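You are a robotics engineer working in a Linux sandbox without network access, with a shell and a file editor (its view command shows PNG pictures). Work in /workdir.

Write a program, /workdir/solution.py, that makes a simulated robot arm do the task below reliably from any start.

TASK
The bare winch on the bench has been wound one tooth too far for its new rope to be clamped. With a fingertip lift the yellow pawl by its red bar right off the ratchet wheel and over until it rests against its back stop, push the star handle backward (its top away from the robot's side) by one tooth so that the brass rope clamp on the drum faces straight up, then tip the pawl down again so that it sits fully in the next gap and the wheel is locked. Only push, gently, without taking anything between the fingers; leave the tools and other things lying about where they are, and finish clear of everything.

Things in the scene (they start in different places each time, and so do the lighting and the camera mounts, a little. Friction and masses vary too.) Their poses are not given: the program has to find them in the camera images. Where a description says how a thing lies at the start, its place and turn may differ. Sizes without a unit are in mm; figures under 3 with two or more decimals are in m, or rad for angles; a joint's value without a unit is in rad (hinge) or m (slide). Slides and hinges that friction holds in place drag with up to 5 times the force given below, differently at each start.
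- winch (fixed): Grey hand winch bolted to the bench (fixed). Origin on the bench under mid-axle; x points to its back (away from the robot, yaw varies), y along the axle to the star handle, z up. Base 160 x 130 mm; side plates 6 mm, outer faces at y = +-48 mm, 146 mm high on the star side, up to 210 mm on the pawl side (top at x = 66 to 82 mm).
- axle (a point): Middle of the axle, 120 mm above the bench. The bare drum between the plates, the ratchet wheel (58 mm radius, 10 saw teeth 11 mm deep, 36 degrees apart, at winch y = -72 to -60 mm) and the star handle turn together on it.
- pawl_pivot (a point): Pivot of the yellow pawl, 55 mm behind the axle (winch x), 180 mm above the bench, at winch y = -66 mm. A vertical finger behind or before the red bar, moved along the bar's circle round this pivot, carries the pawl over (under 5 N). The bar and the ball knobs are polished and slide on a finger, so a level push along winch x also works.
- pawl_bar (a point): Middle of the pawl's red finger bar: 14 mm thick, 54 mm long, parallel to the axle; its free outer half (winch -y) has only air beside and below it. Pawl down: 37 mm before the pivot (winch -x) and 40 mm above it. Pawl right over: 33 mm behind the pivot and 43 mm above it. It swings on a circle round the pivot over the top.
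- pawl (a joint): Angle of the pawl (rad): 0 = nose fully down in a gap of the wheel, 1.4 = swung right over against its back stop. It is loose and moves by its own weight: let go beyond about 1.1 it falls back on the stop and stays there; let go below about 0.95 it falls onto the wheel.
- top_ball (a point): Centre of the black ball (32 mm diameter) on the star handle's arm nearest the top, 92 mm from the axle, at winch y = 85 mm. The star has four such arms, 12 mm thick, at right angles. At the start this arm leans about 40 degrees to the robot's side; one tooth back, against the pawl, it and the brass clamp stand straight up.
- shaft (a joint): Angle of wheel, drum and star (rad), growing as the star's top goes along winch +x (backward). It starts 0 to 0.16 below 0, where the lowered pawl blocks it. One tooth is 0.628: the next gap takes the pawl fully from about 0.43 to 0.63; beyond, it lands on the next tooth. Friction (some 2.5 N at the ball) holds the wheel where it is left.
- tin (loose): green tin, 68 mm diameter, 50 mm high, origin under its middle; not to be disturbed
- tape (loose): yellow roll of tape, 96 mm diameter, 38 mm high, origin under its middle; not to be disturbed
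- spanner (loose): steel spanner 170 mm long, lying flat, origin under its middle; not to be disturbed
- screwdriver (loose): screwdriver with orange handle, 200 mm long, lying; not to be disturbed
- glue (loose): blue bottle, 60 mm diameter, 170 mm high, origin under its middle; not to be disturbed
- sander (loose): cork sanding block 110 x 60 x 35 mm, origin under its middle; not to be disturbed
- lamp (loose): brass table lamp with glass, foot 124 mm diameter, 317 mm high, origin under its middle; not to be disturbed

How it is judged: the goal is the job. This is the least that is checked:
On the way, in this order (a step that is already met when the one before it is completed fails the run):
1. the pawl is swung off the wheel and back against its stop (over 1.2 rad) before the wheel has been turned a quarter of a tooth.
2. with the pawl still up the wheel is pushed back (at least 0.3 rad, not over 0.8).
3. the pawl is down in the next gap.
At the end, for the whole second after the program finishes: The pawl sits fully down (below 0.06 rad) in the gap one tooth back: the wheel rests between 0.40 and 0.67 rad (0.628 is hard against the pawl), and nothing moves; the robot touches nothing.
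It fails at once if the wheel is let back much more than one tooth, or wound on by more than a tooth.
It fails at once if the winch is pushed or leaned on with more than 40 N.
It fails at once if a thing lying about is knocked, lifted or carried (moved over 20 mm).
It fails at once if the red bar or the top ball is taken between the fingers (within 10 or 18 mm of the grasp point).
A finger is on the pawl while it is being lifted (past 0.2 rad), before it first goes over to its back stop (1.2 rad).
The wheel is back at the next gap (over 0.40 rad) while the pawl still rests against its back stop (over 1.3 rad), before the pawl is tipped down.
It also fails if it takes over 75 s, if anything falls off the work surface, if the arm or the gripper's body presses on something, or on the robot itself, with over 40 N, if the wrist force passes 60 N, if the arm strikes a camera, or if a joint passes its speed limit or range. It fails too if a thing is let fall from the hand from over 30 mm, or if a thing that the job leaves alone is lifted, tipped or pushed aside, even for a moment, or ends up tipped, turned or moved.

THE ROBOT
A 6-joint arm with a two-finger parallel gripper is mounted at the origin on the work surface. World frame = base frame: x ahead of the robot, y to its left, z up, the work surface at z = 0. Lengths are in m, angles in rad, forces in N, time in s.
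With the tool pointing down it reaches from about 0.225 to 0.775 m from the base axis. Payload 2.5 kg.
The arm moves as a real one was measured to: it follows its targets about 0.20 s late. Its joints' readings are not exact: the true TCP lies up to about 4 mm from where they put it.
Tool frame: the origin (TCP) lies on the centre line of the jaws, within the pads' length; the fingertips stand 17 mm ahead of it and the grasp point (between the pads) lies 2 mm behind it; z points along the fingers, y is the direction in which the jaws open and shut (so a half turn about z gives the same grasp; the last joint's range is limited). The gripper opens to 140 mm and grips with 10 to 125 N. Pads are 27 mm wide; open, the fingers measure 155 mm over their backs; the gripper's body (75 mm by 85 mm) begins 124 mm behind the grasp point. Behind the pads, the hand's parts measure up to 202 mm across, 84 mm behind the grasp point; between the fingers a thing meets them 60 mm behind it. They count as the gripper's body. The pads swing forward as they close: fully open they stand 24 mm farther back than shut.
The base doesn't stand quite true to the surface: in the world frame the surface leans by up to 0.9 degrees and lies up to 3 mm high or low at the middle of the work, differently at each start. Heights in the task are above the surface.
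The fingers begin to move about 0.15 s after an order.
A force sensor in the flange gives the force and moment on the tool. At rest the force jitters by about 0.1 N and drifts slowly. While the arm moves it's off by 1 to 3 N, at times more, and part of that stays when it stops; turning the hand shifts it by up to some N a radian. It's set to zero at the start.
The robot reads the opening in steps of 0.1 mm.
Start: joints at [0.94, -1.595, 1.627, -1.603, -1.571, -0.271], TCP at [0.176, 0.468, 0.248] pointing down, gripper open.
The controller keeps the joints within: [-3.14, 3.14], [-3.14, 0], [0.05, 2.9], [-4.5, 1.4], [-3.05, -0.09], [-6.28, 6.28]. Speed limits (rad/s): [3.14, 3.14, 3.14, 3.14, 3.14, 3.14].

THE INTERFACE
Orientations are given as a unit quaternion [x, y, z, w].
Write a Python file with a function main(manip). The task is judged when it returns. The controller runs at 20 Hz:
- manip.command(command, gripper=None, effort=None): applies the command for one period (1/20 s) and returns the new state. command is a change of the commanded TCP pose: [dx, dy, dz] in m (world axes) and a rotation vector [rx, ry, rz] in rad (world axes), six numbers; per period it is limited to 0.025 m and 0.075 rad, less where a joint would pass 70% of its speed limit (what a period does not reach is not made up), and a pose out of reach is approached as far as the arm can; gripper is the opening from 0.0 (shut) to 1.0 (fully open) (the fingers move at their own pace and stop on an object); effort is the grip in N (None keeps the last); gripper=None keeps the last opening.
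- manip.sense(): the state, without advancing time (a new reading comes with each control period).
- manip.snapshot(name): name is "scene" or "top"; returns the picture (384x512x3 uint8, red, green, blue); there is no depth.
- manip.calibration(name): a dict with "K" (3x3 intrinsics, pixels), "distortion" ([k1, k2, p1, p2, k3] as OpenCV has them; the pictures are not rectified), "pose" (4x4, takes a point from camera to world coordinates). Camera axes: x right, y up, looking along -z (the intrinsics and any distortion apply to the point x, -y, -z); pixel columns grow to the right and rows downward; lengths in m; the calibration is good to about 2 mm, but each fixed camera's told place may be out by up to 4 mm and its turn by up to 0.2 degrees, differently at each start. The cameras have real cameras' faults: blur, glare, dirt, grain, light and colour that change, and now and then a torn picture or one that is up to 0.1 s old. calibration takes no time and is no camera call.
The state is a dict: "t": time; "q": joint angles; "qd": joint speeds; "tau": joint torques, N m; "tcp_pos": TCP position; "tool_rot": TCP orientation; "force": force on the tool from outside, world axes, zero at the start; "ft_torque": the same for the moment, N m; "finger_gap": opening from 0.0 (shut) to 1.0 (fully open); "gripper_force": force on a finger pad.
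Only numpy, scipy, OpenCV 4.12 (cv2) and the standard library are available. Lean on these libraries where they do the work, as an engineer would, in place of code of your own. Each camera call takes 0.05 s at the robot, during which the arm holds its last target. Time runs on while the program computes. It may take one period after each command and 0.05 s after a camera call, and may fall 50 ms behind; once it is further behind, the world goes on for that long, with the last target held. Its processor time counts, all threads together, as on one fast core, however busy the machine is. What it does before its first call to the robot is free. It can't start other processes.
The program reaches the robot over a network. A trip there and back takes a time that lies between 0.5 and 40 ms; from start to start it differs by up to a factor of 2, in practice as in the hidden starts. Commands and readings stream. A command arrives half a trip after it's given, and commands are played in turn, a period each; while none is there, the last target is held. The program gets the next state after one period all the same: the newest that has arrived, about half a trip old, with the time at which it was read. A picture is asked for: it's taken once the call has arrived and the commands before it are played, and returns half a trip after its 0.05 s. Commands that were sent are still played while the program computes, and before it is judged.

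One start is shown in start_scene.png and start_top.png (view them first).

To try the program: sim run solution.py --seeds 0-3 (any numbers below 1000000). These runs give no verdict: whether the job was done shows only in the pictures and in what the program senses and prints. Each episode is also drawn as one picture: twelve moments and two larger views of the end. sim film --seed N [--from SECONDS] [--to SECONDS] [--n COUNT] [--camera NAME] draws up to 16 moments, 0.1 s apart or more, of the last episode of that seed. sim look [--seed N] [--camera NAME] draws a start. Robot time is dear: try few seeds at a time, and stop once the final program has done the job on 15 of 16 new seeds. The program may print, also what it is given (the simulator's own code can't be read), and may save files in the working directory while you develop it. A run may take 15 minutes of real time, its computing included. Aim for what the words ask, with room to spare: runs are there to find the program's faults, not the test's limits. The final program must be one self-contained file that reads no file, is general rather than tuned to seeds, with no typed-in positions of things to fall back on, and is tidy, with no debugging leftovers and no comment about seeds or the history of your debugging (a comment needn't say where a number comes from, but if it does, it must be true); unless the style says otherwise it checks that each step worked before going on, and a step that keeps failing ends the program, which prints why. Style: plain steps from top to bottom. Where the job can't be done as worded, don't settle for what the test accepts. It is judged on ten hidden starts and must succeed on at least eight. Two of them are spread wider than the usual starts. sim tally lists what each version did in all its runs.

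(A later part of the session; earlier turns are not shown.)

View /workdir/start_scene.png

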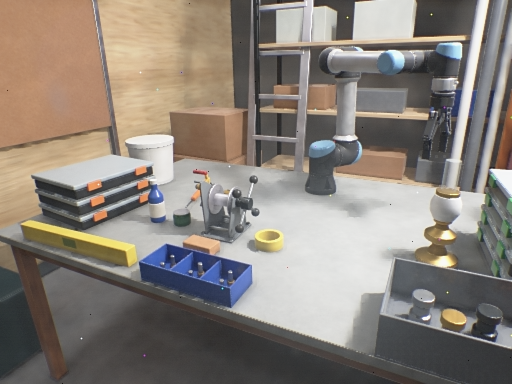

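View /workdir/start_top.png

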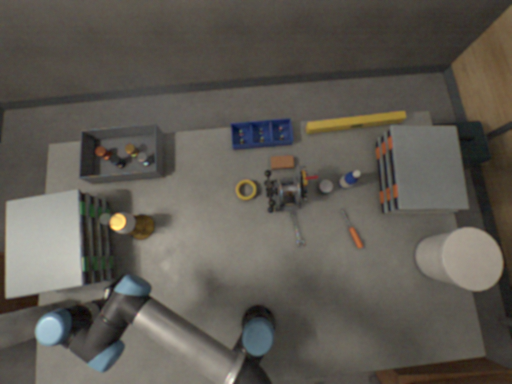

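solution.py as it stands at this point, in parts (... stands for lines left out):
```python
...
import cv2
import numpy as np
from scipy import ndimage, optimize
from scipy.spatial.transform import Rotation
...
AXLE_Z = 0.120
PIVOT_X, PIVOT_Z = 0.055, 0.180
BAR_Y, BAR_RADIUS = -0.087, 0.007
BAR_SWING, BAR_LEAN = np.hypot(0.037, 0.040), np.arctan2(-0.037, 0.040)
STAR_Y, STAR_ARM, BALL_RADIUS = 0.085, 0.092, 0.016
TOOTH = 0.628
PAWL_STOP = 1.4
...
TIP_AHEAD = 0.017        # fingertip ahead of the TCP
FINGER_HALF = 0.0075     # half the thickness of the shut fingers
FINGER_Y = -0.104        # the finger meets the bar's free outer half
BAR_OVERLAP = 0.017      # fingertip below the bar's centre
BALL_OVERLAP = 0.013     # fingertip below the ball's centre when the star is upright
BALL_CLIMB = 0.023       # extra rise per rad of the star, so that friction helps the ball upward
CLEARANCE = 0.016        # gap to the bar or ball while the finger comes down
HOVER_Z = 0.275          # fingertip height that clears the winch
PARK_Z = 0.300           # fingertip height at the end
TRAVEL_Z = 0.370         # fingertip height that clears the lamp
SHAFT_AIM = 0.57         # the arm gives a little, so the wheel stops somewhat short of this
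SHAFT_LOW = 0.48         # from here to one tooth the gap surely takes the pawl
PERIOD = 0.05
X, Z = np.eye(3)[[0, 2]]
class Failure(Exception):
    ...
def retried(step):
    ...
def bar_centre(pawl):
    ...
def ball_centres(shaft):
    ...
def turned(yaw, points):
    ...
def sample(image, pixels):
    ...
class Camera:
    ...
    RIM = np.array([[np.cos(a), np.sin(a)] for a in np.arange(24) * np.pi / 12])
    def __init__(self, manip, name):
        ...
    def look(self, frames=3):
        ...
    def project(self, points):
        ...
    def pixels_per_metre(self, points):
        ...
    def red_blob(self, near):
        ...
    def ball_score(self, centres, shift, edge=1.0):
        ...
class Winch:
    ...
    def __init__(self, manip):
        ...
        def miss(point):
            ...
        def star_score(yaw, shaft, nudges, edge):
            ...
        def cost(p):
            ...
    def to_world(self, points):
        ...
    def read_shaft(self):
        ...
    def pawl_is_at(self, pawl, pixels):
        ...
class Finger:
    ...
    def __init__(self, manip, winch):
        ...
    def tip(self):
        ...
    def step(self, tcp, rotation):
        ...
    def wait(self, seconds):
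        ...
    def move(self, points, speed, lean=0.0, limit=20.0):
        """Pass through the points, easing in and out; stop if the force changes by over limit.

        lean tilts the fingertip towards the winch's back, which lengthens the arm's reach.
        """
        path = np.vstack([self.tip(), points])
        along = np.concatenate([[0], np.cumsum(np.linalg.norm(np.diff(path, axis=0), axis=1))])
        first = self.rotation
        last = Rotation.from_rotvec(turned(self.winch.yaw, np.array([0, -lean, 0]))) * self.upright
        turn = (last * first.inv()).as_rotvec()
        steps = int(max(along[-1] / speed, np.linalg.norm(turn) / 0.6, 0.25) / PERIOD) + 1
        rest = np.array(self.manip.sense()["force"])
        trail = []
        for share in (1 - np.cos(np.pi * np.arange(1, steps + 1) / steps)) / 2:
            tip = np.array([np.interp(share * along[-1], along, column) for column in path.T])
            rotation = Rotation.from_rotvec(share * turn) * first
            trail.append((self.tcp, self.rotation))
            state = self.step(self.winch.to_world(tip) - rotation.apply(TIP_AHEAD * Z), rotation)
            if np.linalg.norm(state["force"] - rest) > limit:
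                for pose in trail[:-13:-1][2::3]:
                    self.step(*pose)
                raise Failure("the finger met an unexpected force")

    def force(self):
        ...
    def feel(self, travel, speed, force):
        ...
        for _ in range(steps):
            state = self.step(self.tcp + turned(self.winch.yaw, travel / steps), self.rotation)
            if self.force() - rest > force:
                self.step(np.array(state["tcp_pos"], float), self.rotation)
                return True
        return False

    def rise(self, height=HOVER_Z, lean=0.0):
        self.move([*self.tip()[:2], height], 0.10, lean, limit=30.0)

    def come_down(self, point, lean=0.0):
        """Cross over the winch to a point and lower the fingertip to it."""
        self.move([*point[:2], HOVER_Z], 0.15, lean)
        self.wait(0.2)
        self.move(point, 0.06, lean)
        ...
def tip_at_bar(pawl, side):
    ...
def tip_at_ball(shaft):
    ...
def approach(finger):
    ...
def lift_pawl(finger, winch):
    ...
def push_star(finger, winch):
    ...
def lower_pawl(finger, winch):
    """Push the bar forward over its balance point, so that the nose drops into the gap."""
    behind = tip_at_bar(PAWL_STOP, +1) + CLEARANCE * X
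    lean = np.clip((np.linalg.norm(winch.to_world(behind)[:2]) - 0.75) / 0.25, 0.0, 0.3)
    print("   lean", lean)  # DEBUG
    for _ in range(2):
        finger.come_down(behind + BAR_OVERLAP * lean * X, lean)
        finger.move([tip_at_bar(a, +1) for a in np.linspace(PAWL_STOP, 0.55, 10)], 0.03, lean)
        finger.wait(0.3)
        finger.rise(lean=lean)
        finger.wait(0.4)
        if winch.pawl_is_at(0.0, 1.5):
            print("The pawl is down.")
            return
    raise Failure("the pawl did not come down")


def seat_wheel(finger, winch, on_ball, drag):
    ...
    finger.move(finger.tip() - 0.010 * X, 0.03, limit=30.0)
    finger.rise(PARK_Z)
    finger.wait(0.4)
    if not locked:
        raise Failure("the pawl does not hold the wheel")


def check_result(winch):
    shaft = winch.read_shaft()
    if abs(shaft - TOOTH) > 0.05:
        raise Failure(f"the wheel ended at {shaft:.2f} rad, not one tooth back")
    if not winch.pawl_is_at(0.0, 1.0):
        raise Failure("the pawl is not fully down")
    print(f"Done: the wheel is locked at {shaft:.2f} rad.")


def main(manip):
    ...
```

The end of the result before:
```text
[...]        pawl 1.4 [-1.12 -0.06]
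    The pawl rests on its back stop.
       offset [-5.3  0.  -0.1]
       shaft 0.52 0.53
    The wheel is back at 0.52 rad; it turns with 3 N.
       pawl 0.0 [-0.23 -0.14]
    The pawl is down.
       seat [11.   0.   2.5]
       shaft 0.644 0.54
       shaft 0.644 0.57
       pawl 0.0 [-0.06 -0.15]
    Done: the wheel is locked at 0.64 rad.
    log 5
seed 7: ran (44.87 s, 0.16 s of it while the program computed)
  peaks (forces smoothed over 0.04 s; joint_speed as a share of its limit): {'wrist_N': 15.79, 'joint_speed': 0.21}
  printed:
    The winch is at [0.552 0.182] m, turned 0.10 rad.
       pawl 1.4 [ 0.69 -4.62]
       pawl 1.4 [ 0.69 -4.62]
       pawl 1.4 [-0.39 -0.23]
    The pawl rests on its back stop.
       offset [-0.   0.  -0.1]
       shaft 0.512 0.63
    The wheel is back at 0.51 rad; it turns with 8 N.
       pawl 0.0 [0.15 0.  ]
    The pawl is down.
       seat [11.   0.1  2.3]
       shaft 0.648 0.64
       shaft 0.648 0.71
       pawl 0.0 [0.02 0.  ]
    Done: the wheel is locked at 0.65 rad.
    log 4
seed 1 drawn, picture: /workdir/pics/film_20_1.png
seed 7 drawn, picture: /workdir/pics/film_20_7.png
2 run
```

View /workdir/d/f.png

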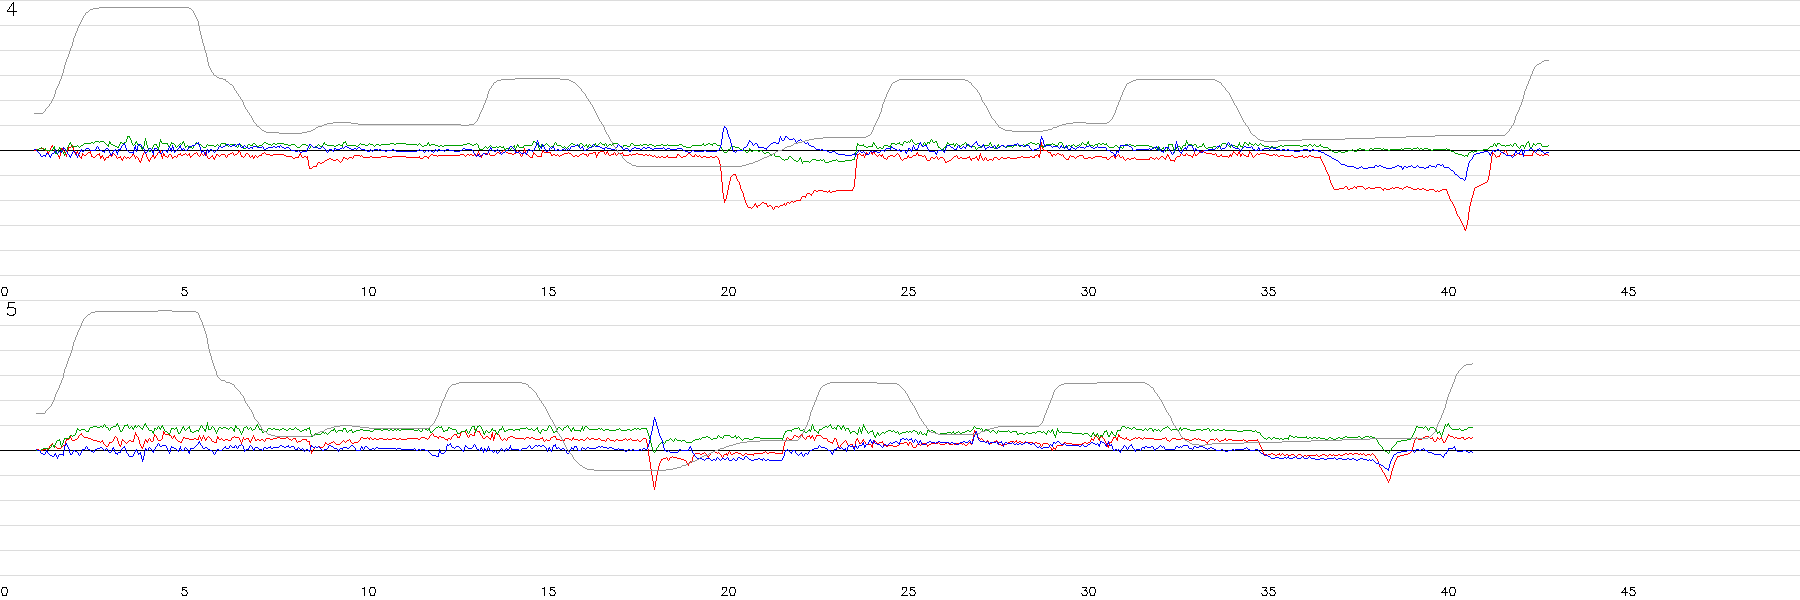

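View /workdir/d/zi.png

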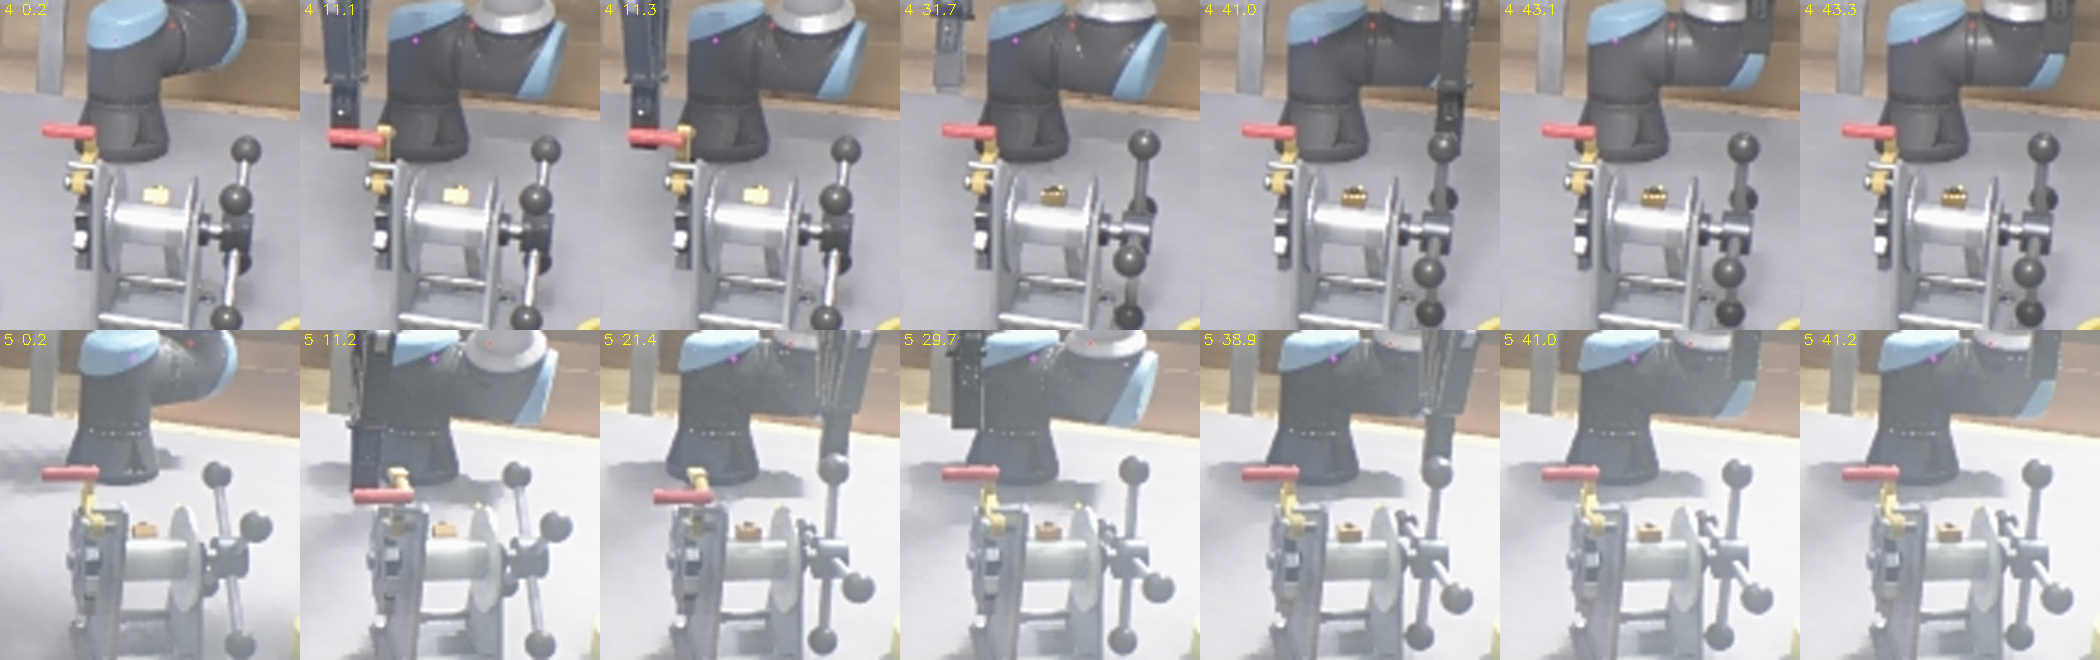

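```bash
cd /workdir; sed -i '/# DEBUG/d; s/^SHAFT_AIM = 0.57 .*/SHAFT_AIM = 0.58         # the finger gives a little, so the wheel stops somewhat short of this/' solution.py
python3 - <<'E'
s=open("/workdir/solution.py").read()
s=s.replace('''    lean = np.clip((np''','''    # Near the limit of the arm's reach, the hand leans so that the wrist stays nearer.
    lean = np.clip((np''')
s=s.replace('''    def rise(self, height=HOVER_Z, lean=0.0):
''','''    def rise(self, height=HOVER_Z, lean=0.0):
        """Go straight up."""
''')
s=s.replace('''def check_result(winch):
''','''def check_result(winch):
    """With the finger clear, see that the star is upright and the bar is back where it began."""
''')
s=s.replace('''            if np.linalg.norm(state["force"] - rest) > limit:
''','''            if np.linalg.norm(state["force"] - rest) > limit:
                # Back out along the last part of the way.
''')
open("/workdir/solution.py","w").write(s)
E
sed -n '195,400p' solution.py; sim run solution.py --seeds 100-107
```

```text
class Finger:
    """Moves the fingertip, pointing down, through points given in the winch's frame."""

    def __init__(self, manip, winch):
        self.manip, self.winch = manip, winch
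        state = manip.sense()
        self.tcp = np.array(state["tcp_pos"], float)
        self.rotation = Rotation.from_quat(state["tool_rot"])
        # The jaws' line lies along winch x, whichever way round is the shorter turn.
        options = [Rotation.from_euler("xz", [np.pi, winch.yaw + a]) for a in (np.pi / 2, -np.pi / 2)]
        self.upright = min(options, key=lambda r: (r * self.rotation.inv()).magnitude())

    def tip(self):
        """The commanded fingertip, in the winch's frame."""
        return turned(-self.winch.yaw, self.tcp + self.rotation.apply(TIP_AHEAD * Z) - self.winch.origin)

    def step(self, tcp, rotation):
        change = np.concatenate([tcp - self.tcp, (rotation * self.rotation.inv()).as_rotvec()])
        self.tcp, self.rotation = tcp, rotation
        return self.manip.command(change, gripper=0.0, effort=60.0)

    def wait(self, seconds):
        for _ in range(round(seconds / PERIOD)):
            self.step(self.tcp, self.rotation)

    def move(self, points, speed, lean=0.0, limit=20.0):
        """Pass through the points, easing in and out; stop if the force changes by over limit.

        lean tilts the fingertip towards the winch's back, which lengthens the arm's reach.
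        """
        path = np.vstack([self.tip(), points])
        along = np.concatenate([[0], np.cumsum(np.linalg.norm(np.diff(path, axis=0), axis=1))])
        first = self.rotation
        last = Rotation.from_rotvec(turned(self.winch.yaw, np.array([0, -lean, 0]))) * self.upright
        turn = (last * first.inv()).as_rotvec()
        steps = int(max(along[-1] / speed, np.linalg.norm(turn) / 0.6, 0.25) / PERIOD) + 1
        rest = np.array(self.manip.sense()["force"])
        trail = []
        for share in (1 - np.cos(np.pi * np.arange(1, steps + 1) / steps)) / 2:
            tip = np.array([np.interp(share * along[-1], along, column) for column in path.T])
            rotation = Rotation.from_rotvec(share * turn) * first
            trail.append((self.tcp, self.rotation))
            state = self.step(self.winch.to_world(tip) - rotation.apply(TIP_AHEAD * Z), rotation)
            if np.linalg.norm(state["force"] - rest) > limit:
                # Back out along the last part of the way.
                for pose in trail[:-13:-1][2::3]:
                    self.step(*pose)
                raise Failure("the finger met an unexpected force")

    def force(self):
        """The force that opposes a push along winch x."""
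        return -turned(-self.winch.yaw, np.array(self.manip.sense()["force"]))[0]

    def feel(self, travel, speed, force):
        """Creep along travel until the force has risen by so much, and stop there. False if it never does."""
        rest = self.force()
        steps = round(np.linalg.norm(travel) / speed / PERIOD)
        for _ in range(steps):
            state = self.step(self.tcp + turned(self.winch.yaw, travel / steps), self.rotation)
            if self.force() - rest > force:
                self.step(np.array(state["tcp_pos"], float), self.rotation)
                return True
        return False

    def rise(self, height=HOVER_Z, lean=0.0):
        """Go straight up."""
        self.move([*self.tip()[:2], height], 0.10, lean, limit=30.0)

    def come_down(self, point, lean=0.0):
        """Cross over the winch to a point and lower the fingertip to it."""
        self.move([*point[:2], HOVER_Z], 0.15, lean)
        self.wait(0.2)
        self.move(point, 0.06, lean)
        self.wait(0.3)
        state = self.manip.sense()
        if np.linalg.norm(state["tcp_pos"] - self.tcp) > 0.006 or state["finger_gap"] > 0.03:
            raise Failure("the shut fingers did not get to their place")


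def tip_at_bar(pawl, side):
    """Fingertip touching the bar from before it (side -1) or behind it (side +1)."""
    x, _, z = bar_centre(pawl)
    return np.array([x + side * (BAR_RADIUS + FINGER_HALF), FINGER_Y, z - BAR_OVERLAP])


def tip_at_ball(shaft):
    """Fingertip touching the top ball from before it."""
    overlap = BALL_OVERLAP + BALL_CLIMB * (TOOTH - shaft)
    return ball_centres(shaft)[0] - (BALL_RADIUS + FINGER_HALF) * X - overlap * Z


# ---------------------------------------------------------------- the job

def approach(finger):
    """Go up, and over everything on the bench to above the bar."""
    over_bar = tip_at_bar(0.0, -1) - CLEARANCE * X
    finger.rise(TRAVEL_Z)
    finger.move([*over_bar[:2], TRAVEL_Z], 0.2)


def lift_pawl(finger, winch):
    """Carry the bar just past its balance point, so that it falls on its stop by itself."""
    finger.come_down(tip_at_bar(0.0, -1) - CLEARANCE * X)
    finger.move([tip_at_bar(a, -1) for a in np.linspace(0.0, 1.12, 12)], 0.03)
    for extra in np.arange(0.0, 0.02, 0.004):
        finger.move(tip_at_bar(1.12, -1) + extra * X, 0.02)
        finger.wait(0.6)
        if winch.pawl_is_at(PAWL_STOP, 2.5):
            break
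    else:
        raise Failure("the pawl did not go over to its back stop")
    finger.move(finger.tip() - 0.006 * X, 0.03)
    finger.rise()
    print("The pawl rests on its back stop.")


def push_star(finger, winch):
    """Find the top ball by touch and carry it back to the next gap.

    Returns the fingertip's place on the ball and the force that turns the wheel.
    """
    done, goal = winch.start_shaft, SHAFT_AIM
    finger.come_down(tip_at_ball(done) - CLEARANCE * X)
    rest = finger.force()
    if not finger.feel(2 * CLEARANCE * X, 0.008, 3.0):
        raise Failure("the finger did not meet the top ball")
    offset = finger.tip() - tip_at_ball(done)
    for _ in range(4):
        finger.move([tip_at_ball(a) + offset for a in np.linspace(done, goal, 12)], 0.025, limit=30.0)
        finger.wait(0.4)
        shaft = retried(winch.read_shaft)
        if shaft > SHAFT_LOW:
            break
        done, goal = goal, goal + 0.06
    if not SHAFT_LOW < shaft < TOOTH:
        raise Failure(f"the wheel stands at {shaft:.2f} rad, not at the next gap")
    on_ball, drag = finger.tip(), finger.force() - rest
    print(f"The wheel is back at {shaft:.2f} rad; it turns with {drag:.0f} N.")
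    finger.move(on_ball - 0.008 * X, 0.03, limit=30.0)
    finger.rise()
    return on_ball, drag


def lower_pawl(finger, winch):
    """Push the bar forward over its balance point, so that the nose drops into the gap."""
    behind = tip_at_bar(PAWL_STOP, +1) + CLEARANCE * X
    # Near the limit of the arm's reach, the hand leans so that the wrist stays nearer.
    lean = np.clip((np.linalg.norm(winch.to_world(behind)[:2]) - 0.75) / 0.25, 0.0, 0.3)
    for _ in range(2):
        finger.come_down(behind + BAR_OVERLAP * lean * X, lean)
        finger.move([tip_at_bar(a, +1) for a in np.linspace(PAWL_STOP, 0.55, 10)], 0.03, lean)
        finger.wait(0.3)
        finger.rise(lean=lean)
        finger.wait(0.4)
        if winch.pawl_is_at(0.0, 1.5):
            print("The pawl is down.")
            return
    raise Failure("the pawl did not come down")


def seat_wheel(finger, winch, on_ball, drag):
    """Ease the wheel up to the pawl: the clamp then faces straight up, and the lock is proved."""
    finger.come_down(on_ball - 0.008 * X - 0.006 * Z)
    finger.move(on_ball - 0.004 * X - 0.004 * Z, 0.02)
    finger.wait(0.3)
    for force in (1.2 * max(drag, 2.5) + 4.0, 5.0):
        locked = finger.feel(0.020 * X + 0.009 * Z, 0.004, force)
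        finger.wait(0.3)
        if not locked or retried(winch.read_shaft) > TOOTH - 0.04:
            break
    finger.move(finger.tip() - 0.010 * X, 0.03, limit=30.0)
    finger.rise(PARK_Z)
    finger.wait(0.4)
    if not locked:
        raise Failure("the pawl does not hold the wheel")


def check_result(winch):
    """With the finger clear, see that the star is upright and the bar is back where it began."""
    shaft = winch.read_shaft()
    if abs(shaft - TOOTH) > 0.05:
        raise Failure(f"the wheel ended at {shaft:.2f} rad, not one tooth back")
    if not winch.pawl_is_at(0.0, 1.0):
        raise Failure("the pawl is not fully down")
    print(f"Done: the wheel is locked at {shaft:.2f} rad.")


def main(manip):
    finger = None
    try:
        winch = retried(lambda: Winch(manip))
        print(f"The winch is at {winch.origin[:2].round(3)} m, turned {winch.yaw:.2f} rad.")
        finger = Finger(manip, winch)
        approach(finger)
        lift_pawl(finger, winch)
        on_ball, drag = push_star(finger, winch)
        lower_pawl(finger, winch)
        seat_wheel(finger, winch, on_ball, drag)
        retried(lambda: check_result(winch))
    except Failure as failure:
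        print("Stopped:", failure)
        if finger is not None:
            finger.move([*finger.tip()[:2], max(finger.tip()[2], PARK_Z)], 0.05, limit=np.inf)
seed 100: ran (44.63 s)
  peaks (forces smoothed over 0.04 s; joint_speed as a share of its limit): {'wrist_N': 18.81, 'joint_speed': 0.24}
  printed:
    The winch is at [ 0.577 -0.01 ] m, turned 0.01 rad.
    The pawl rests on its back stop.
    The wheel is back at 0.57 rad; it turns with 10 N.
    The pawl is down.
    Done: the wheel is locked at 0.65 rad.
seed 101: ran (42.39 s, 0.15 s of it while the program computed)
  peaks (forces smoothed over 0.04 s; joint_speed as a share of its limit): {'wrist_N': 15.6, 'joint_speed': 0.25}
  printed:
    The winch is at [0.559 0.035] m, turned -0.61 rad.
    The pawl rests on its back stop.
    The wheel is back at 0.56 rad; it turns with 7 N.
    The pawl is down.
    Done: the wheel is locked at 0.63 rad.
seed 102: ran (42.9 s, 0.12 s of it while the program computed)
  peaks (forces smoothed over 0.04 s; joint_speed as a share of its limit): {'wrist_N': 9.32, 'joint_speed': 0.23}
  printed:
    The winch is at [0.618 0.042] m, turned -0.50 rad.
    The pawl rests on its back stop.
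    The wheel is back at 0.56 rad; it turns with 3 N.
    The pawl is down.
    Done: the wheel is locked at 0.64 rad.
seed 103: ran (42.36 s, 0.15 s of it while the program computed)
  peaks (forces smoothed over 0.04 s; joint_speed as a share of its limit): {'wrist_N': 14.87, 'joint_speed': 0.23}
  printed:
    The winch is at [0.54  0.048] m, turned 0.21 rad.
    The pawl rests on its back stop.
    The wheel is back at 0.57 rad; it turns with 7 N.
    The pawl is down.
    Done: the wheel is locked at 0.64 rad.
seed 104: ran (44.25 s, 0.08 s of it while the program computed)
  peaks (forces smoothed over 0.04 s; joint_speed as a share of its limit): {'wrist_N': 9.32, 'joint_speed': 0.27}
  printed:
    The winch is at [0.51  0.012] m, turned -0.43 rad.
    The pawl rests on its back stop.
    The wheel is back at 0.54 rad; it turns with 2 N.
    The pawl is down.
    Done: the wheel is locked at 0.65 rad.
seed 105: ran (41.3 s, 0.12 s of it while the program computed)
  peaks (forces smoothed over 0.04 s; joint_speed as a share of its limit): {'wrist_N': 9.34, 'joint_speed': 0.25}
  printed:
    The winch is at [0.504 0.128] m, turned -0.21 rad.
    The pawl rests on its back stop.
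    The wheel is back at 0.56 rad; it turns with 3 N.
    The pawl is down.
    Done: the wheel is locked at 0.64 rad.
seed 106: ran (42.93 s, 0.09 s of it while the program computed)
  peaks (forces smoothed over 0.04 s; joint_speed as a share of its limit): {'wrist_N': 17.42, 'joint_speed': 0.24}
  printed:
    The winch is at [ 0.583 -0.064] m, turned 0.27 rad.
    The pawl rests on its back stop.
    The wheel is back at 0.54 rad; it turns with 9 N.
    The pawl is down.
    Done: the wheel is locked at 0.64 rad.
seed 107: ran (42.56 s)
  peaks (forces smoothed over 0.04 s; joint_speed as a share of its limit): {'wrist_N': 12.04, 'joint_speed': 0.25}
  printed:
    The winch is at [0.544 0.016] m, turned -0.08 rad.
    The pawl rests on its back stop.
    The wheel is back at 0.56 rad; it turns with 5 N.
    The pawl is down.
    Done: the wheel is locked at 0.66 rad.
seed 100 drawn, picture: /workdir/pics/film_28_100.png
seed 101 drawn, picture: /workdir/pics/film_28_101.png
seed 102 drawn, picture: /workdir/pics/film_28_102.png
seed 103 drawn, picture: /workdir/pics/film_28_103.png
seed 104 drawn, picture: /workdir/pics/film_28_104.png
seed 105 drawn, picture: /workdir/pics/film_28_105.png
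seed 106 drawn, picture: /workdir/pics/film_28_106.png
seed 107 drawn, picture: /workdir/pics/film_28_107.png
8 run
```

```bash
cd /workdir; cat > an.py <<'E'
import pickle,sys,numpy as np,cv2
from solution import *
np.set_printoptions(precision=3,suppress=True,linewidth=200)
for k in range(6):
    L=pickle.load(open(f"d/r{k}.pkl","rb"))
    class M:
        it={n:iter([i for a,t,i in L["im"] if a==n]) for n in("scene","top")}
        def calibration(s,n):return L["cal"][n]
        def snapshot(s,n):return next(s.it[n])
    m=M();w=Winch(m);c=w.camera
    def fit(a0):
        f=lambda p:-c.ball_score(w.to_world(ball_centres(p[0])),w.star_shift+p[1:])
        p0=np.array([a0,0,0]);r=optimize.minimize(f,p0,method="Nelder-Mead",options={"initial_simplex":np.vstack([p0,p0+np.diag([.02,.4,.4])])})
        a=a0+np.arange(-.08,.08,.002);B=w.to_world(ball_centres(a))
        per=[a[np.argmax(c.ball_score(B[:,i:i+1],w.star_shift))] for i in range(4)]
        return r.x,np.array(per)
    print(k,"yaw %.2f start %.3f"%(w.yaw,w.start_shaft),*fit(w.start_shaft))
    m.it["scene"]=iter([i for a,t,i in L["im"] if a=="scene"][-6:]);c.look(6)
    print("     end",*fit(.64))
    # force against measured travel in the last push
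    S=[s for s in L["s"] if s["t"]>L["s"][-1]["t"]-8]
    x=np.array([turned(-w.yaw,s["tcp_pos"]-w.origin)[0] for s in S])*1000;F=np.array([turned(-w.yaw,s["ft_torque"])[1] for s in S])/.315
    z=np.array([s["tcp_pos"][2] for s in S]);ok=(z<z.min()+.012);F-=np.median(F[ok][:10]);j=np.argmax(F)
    print("     ",*["%.1f:%.1f"%(a,b) for a,b in list(zip(x,F))[max(j-85,0):j+3:3]])
E
python3 an.py
```

View /workdir/pics/film_28_107.png

```text
0 yaw -0.29 start -0.085 [-0.073 -0.161 -0.259] [-0.165 -0.087 -0.077 -0.063]
     end [ 0.649 -0.165 -0.043] [0.672 0.638 0.654 0.634]
      -46.8:0.1 -46.9:0.0 -46.9:0.0 -46.9:0.0 -46.4:0.1 -43.1:0.0 -38.1:-0.1 -35.7:-0.1 -35.0:-0.0 -34.6:-0.0 -34.0:0.0 -33.2:0.0 -32.5:0.0 -32.0:3.7 -31.7:8.5 -31.1:10.2 -30.4:10.2 -29.6:10.1 -28.9:10.0 -28.1:10.1 -27.3:10.0 -26.6:9.8 -25.8:9.8 -25.1:9.7 -24.3:9.8 -23.6:9.7 -23.0:12.7 -22.6:17.3 -22.3:21.8 -22.8:14.2
1 yaw -0.04 start -0.086 [-0.085 -0.004  0.023] [-0.086 -0.078 -0.082 -0.09 ]
     end [ 0.635 -0.104 -0.165] [0.66  0.624 0.61  0.702]
      -40.2:0.1 -38.3:-0.0 -37.2:-0.1 -36.9:0.0 -36.6:0.0 -36.1:0.0 -35.5:0.0 -35.0:-0.0 -34.4:-0.0 -33.8:0.8 -33.5:3.9 -33.2:5.6 -32.6:5.7 -32.0:5.8 -31.4:5.8 -30.8:5.9 -30.2:5.9 -29.6:6.0 -29.0:5.9 -28.4:6.0 -27.8:6.0 -27.2:5.9 -26.6:6.0 -26.0:5.9 -25.5:5.9 -24.9:5.8 -24.3:5.8 -23.8:7.1 -23.5:10.2 -23.7:7.3
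2 yaw -0.78 start -0.143 [-0.14   0.014 -0.002] [-0.131 -0.145 -0.147 -0.137]
     end [ 0.639 -0.219  0.307] [0.638 0.67  0.576 0.638]
      -35.2:0.0 -34.6:0.0 -34.1:0.0 -33.7:2.1 -33.4:5.1 -33.2:8.3 -32.9:11.3 -32.4:11.4 -31.8:11.5 -31.2:11.6 -30.6:11.8 -30.0:11.8 -29.4:11.8 -28.8:11.9 -28.2:12.0 -27.6:12.0 -27.0:12.0 -26.4:12.0 -25.8:12.0 -25.2:11.9 -24.6:11.9 -24.0:11.9 -23.4:11.8 -22.8:11.7 -22.3:11.7 -21.7:11.7 -21.1:11.6 -20.5:12.1 -20.2:15.2 -20.5:11.5
3 yaw 0.44 start -0.095 [-0.096  0.031 -0.019] [-0.175 -0.095 -0.107 -0.095]
     end [0.636 0.233 0.234] [0.712 0.64  0.64  0.56 ]
      -39.0:0.0 -38.7:0.1 -38.4:0.0 -37.9:0.0 -37.3:-0.0 -36.8:0.0 -36.3:1.8 -36.0:5.1 -35.8:8.4 -35.4:10.1 -34.8:10.2 -34.2:10.3 -33.6:10.3 -33.0:10.3 -32.4:10.3 -31.8:10.4 -31.2:10.4 -30.6:10.4 -30.1:10.4 -29.5:10.4 -28.9:10.4 -28.3:10.4 -27.7:10.4 -27.1:10.3 -26.5:10.3 -25.9:10.3 -25.3:10.2 -24.8:11.1 -24.5:14.3 -24.8:9.4
4 yaw 0.10 start -0.112 [-0.102  0.013 -0.086] [-0.126 -0.116 -0.042 -0.074]
     end [0.633 0.09  0.523] [0.66  0.652 0.586 0.614]
      -31.1:-0.1 -30.6:-0.0 -30.1:1.4 -29.9:4.1 -29.7:6.8 -29.3:6.9 -28.8:6.7 -28.2:6.8 -27.7:6.7 -27.1:6.7 -26.6:6.8 -26.1:6.8 -25.5:6.8 -25.0:6.8 -24.4:6.9 -23.9:6.8 -23.3:6.8 -22.8:6.8 -22.2:6.9 -21.7:6.9 -21.2:6.9 -20.6:7.0 -20.1:7.0 -19.5:7.0 -19.0:7.0 -18.5:7.8 -18.3:10.3 -18.0:12.7 -17.8:15.2 -18.1:11.4
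5 yaw 0.47 start -0.110 [-0.109 -0.072 -0.008] [-0.12  -0.108 -0.124 -0.106]
     end [ 0.643  0.121 -0.011] [0.64  0.648 0.64  0.648]
      -37.2:0.0 -36.6:0.0 -36.1:-0.0 -35.5:0.0 -35.0:0.0 -34.7:2.6 -34.3:3.4 -33.8:3.3 -33.3:3.3 -32.7:3.4 -32.2:3.4 -31.6:3.4 -31.1:3.4 -30.5:3.4 -30.0:3.4 -29.4:3.4 -28.9:3.4 -28.4:3.4 -27.8:3.4 -27.3:3.5 -26.7:3.5 -26.2:3.5 -25.6:3.5 -25.1:3.5 -24.5:3.5 -24.0:3.5 -23.6:4.9 -23.3:7.3 -23.1:9.8 -23.2:7.6
```

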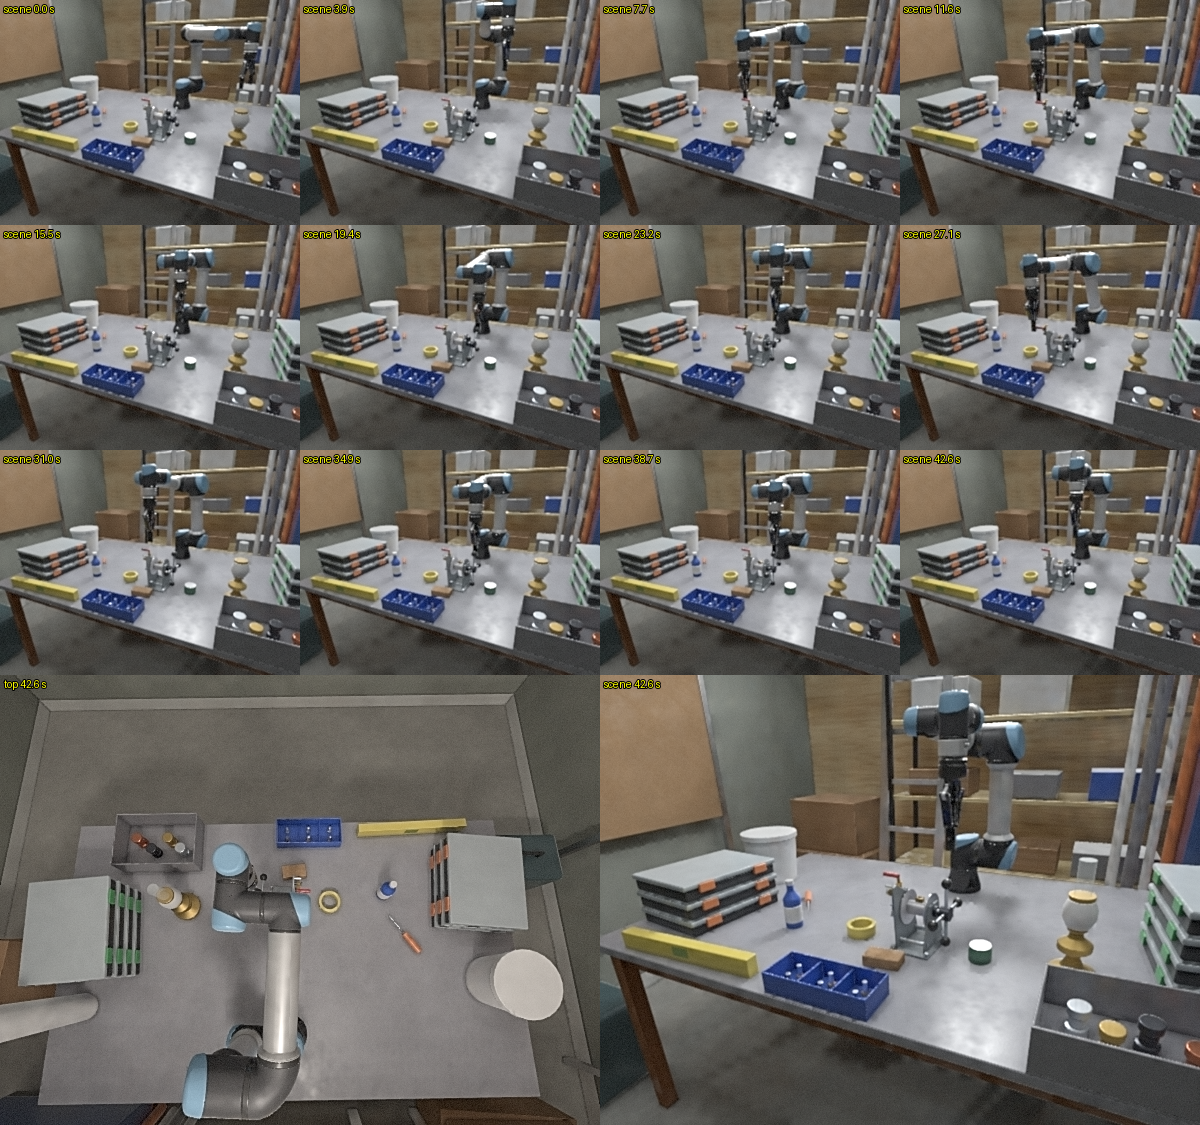

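```bash
cd /workdir; sim run solution.py --seeds 108-115; sim tally; python3 - <<'E'
import cv2,glob,numpy as np
T=[]
for s in range(100,116):
    a=cv2.imread(glob.glob(f"pics/film_*_{s}.png")[0])[810:1010,800:1060];a=cv2.resize(a,None,fx=1.9,fy=1.9,interpolation=cv2.INTER_CUBIC);cv2.putText(a,str(s),(5,20),0,.7,(0,255,255),2);T.append(a)
cv2.imwrite("d/end.png",np.vstack([np.hstack(T[i:i+4]) for i in range(0,16,4)]))
E
```

View /workdir/d/end.png

```text
seed 108: ran (43.98 s, 0.07 s of it while the program computed)
  peaks (forces smoothed over 0.04 s; joint_speed as a share of its limit): {'wrist_N': 19.28, 'joint_speed': 0.31}
  printed:
    The winch is at [ 0.474 -0.194] m, turned -0.05 rad.
    The pawl rests on its back stop.
    The wheel is back at 0.53 rad; it turns with 10 N.
    The pawl is down.
    Done: the wheel is locked at 0.63 rad.
seed 109: ran (44.98 s, 0.1 s of it while the program computed)
  peaks (forces smoothed over 0.04 s; joint_speed as a share of its limit): {'wrist_N': 17.4, 'joint_speed': 0.25}
  printed:
    The winch is at [0.526 0.007] m, turned 0.19 rad.
    The pawl rests on its back stop.
    The wheel is back at 0.56 rad; it turns with 9 N.
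    The pawl is down.
    Done: the wheel is locked at 0.62 rad.
seed 110: ran (45.03 s, 0.1 s of it while the program computed)
  peaks (forces smoothed over 0.04 s; joint_speed as a share of its limit): {'wrist_N': 18.15, 'joint_speed': 0.28}
  printed:
    The winch is at [0.51  0.065] m, turned 0.46 rad.
    The pawl rests on its back stop.
    The wheel is back at 0.52 rad; it turns with 9 N.
    The pawl is down.
    Done: the wheel is locked at 0.63 rad.
seed 111: ran (43.85 s, 0.06 s of it while the program computed)
  peaks (forces smoothed over 0.04 s; joint_speed as a share of its limit): {'wrist_N': 14.95, 'joint_speed': 0.27}
  printed:
    The winch is at [ 0.496 -0.004] m, turned -0.07 rad.
    The pawl rests on its back stop.
    The wheel is back at 0.54 rad; it turns with 7 N.
    The pawl is down.
    Done: the wheel is locked at 0.62 rad.
seed 112: ran (41.86 s, 0.12 s of it while the program computed)
  peaks (forces smoothed over 0.04 s; joint_speed as a share of its limit): {'wrist_N': 13.23, 'joint_speed': 0.24}
  printed:
    The winch is at [0.55  0.013] m, turned 0.16 rad.
    The pawl rests on its back stop.
    The wheel is back at 0.56 rad; it turns with 6 N.
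    The pawl is down.
    Done: the wheel is locked at 0.64 rad.
seed 113: ran (43.08 s, 0.07 s of it while the program computed)
  peaks (forces smoothed over 0.04 s; joint_speed as a share of its limit): {'wrist_N': 12.75, 'joint_speed': 0.31}
  printed:
    The winch is at [ 0.487 -0.178] m, turned -0.27 rad.
    The pawl rests on its back stop.
    The wheel is back at 0.55 rad; it turns with 5 N.
    The pawl is down.
    Done: the wheel is locked at 0.65 rad.
seed 114: ran (43.75 s, 0.05 s of it while the program computed)
  peaks (forces smoothed over 0.04 s; joint_speed as a share of its limit): {'wrist_N': 13.55, 'joint_speed': 0.25}
  printed:
    The winch is at [ 0.532 -0.036] m, turned 0.17 rad.
    The pawl rests on its back stop.
    The wheel is back at 0.57 rad; it turns with 6 N.
    The pawl is down.
    Done: the wheel is locked at 0.64 rad.
seed 115: ran (42.91 s, 0.07 s of it while the program computed)
  peaks (forces smoothed over 0.04 s; joint_speed as a share of its limit): {'wrist_N': 14.21, 'joint_speed': 0.24}
  printed:
    The winch is at [ 0.544 -0.032] m, turned 0.19 rad.
    The pawl rests on its back stop.
    The wheel is back at 0.55 rad; it turns with 6 N.
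    The pawl is down.
    Done: the wheel is locked at 0.64 rad.
seed 108 drawn, picture: /workdir/pics/film_36_108.png
seed 109 drawn, picture: /workdir/pics/film_36_109.png
seed 110 drawn, picture: /workdir/pics/film_36_110.png
seed 111 drawn, picture: /workdir/pics/film_36_111.png
seed 112 drawn, picture: /workdir/pics/film_36_112.png
seed 113 drawn, picture: /workdir/pics/film_36_113.png
seed 114 drawn, picture: /workdir/pics/film_36_114.png
seed 115 drawn, picture: /workdir/pics/film_36_115.png
8 run
version 1, grab.py: 14 runs, on seeds 0-13; peak wrist force 0 N, highest fall 0 mm, largest shift of a thing to be left alone 0 mm
version 2, dbg.py: 1 runs, on seeds 2; peak wrist force 28 N, highest fall 0 mm, largest shift of a thing to be left alone 0 mm
version 3, dbg.py: 3 runs, on seeds 0,3,11; peak wrist force 16 N, highest fall 0 mm, largest shift of a thing to be left alone 0 mm
version 4, dbg.py: 2 runs, on seeds 1,7; peak wrist force 16 N, highest fall 0 mm, largest shift of a thing to be left alone 0 mm
version 5, solution.py as it stands: 16 runs, on seeds 100-115; peak wrist force 19 N, highest fall 0 mm, largest shift of a thing to be left alone 0 mm
```

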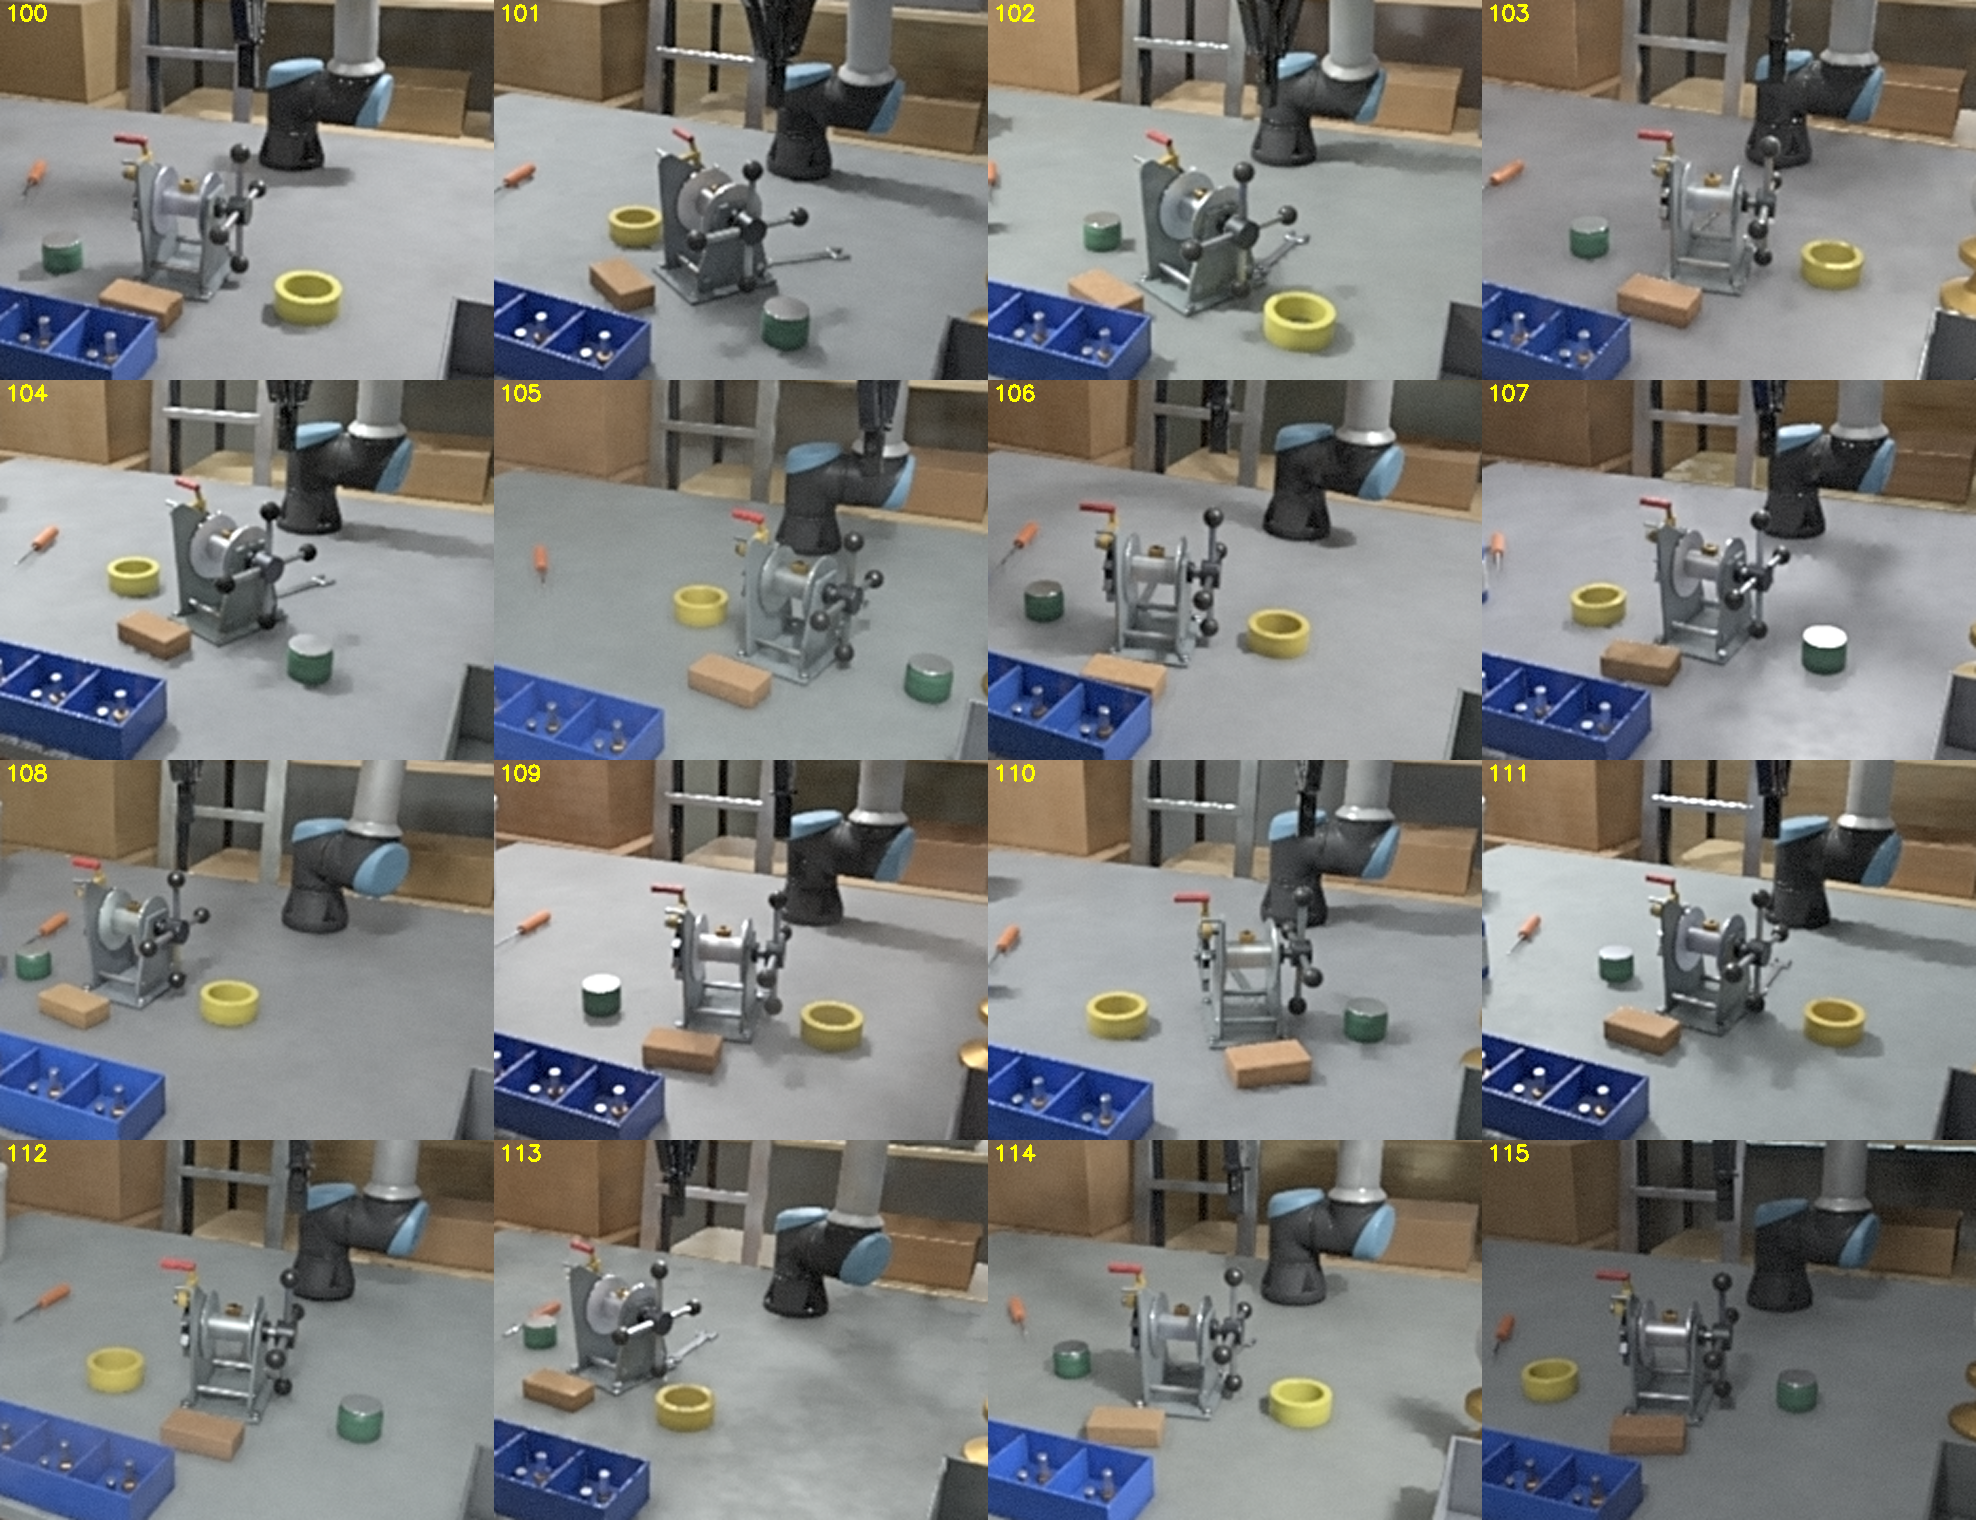

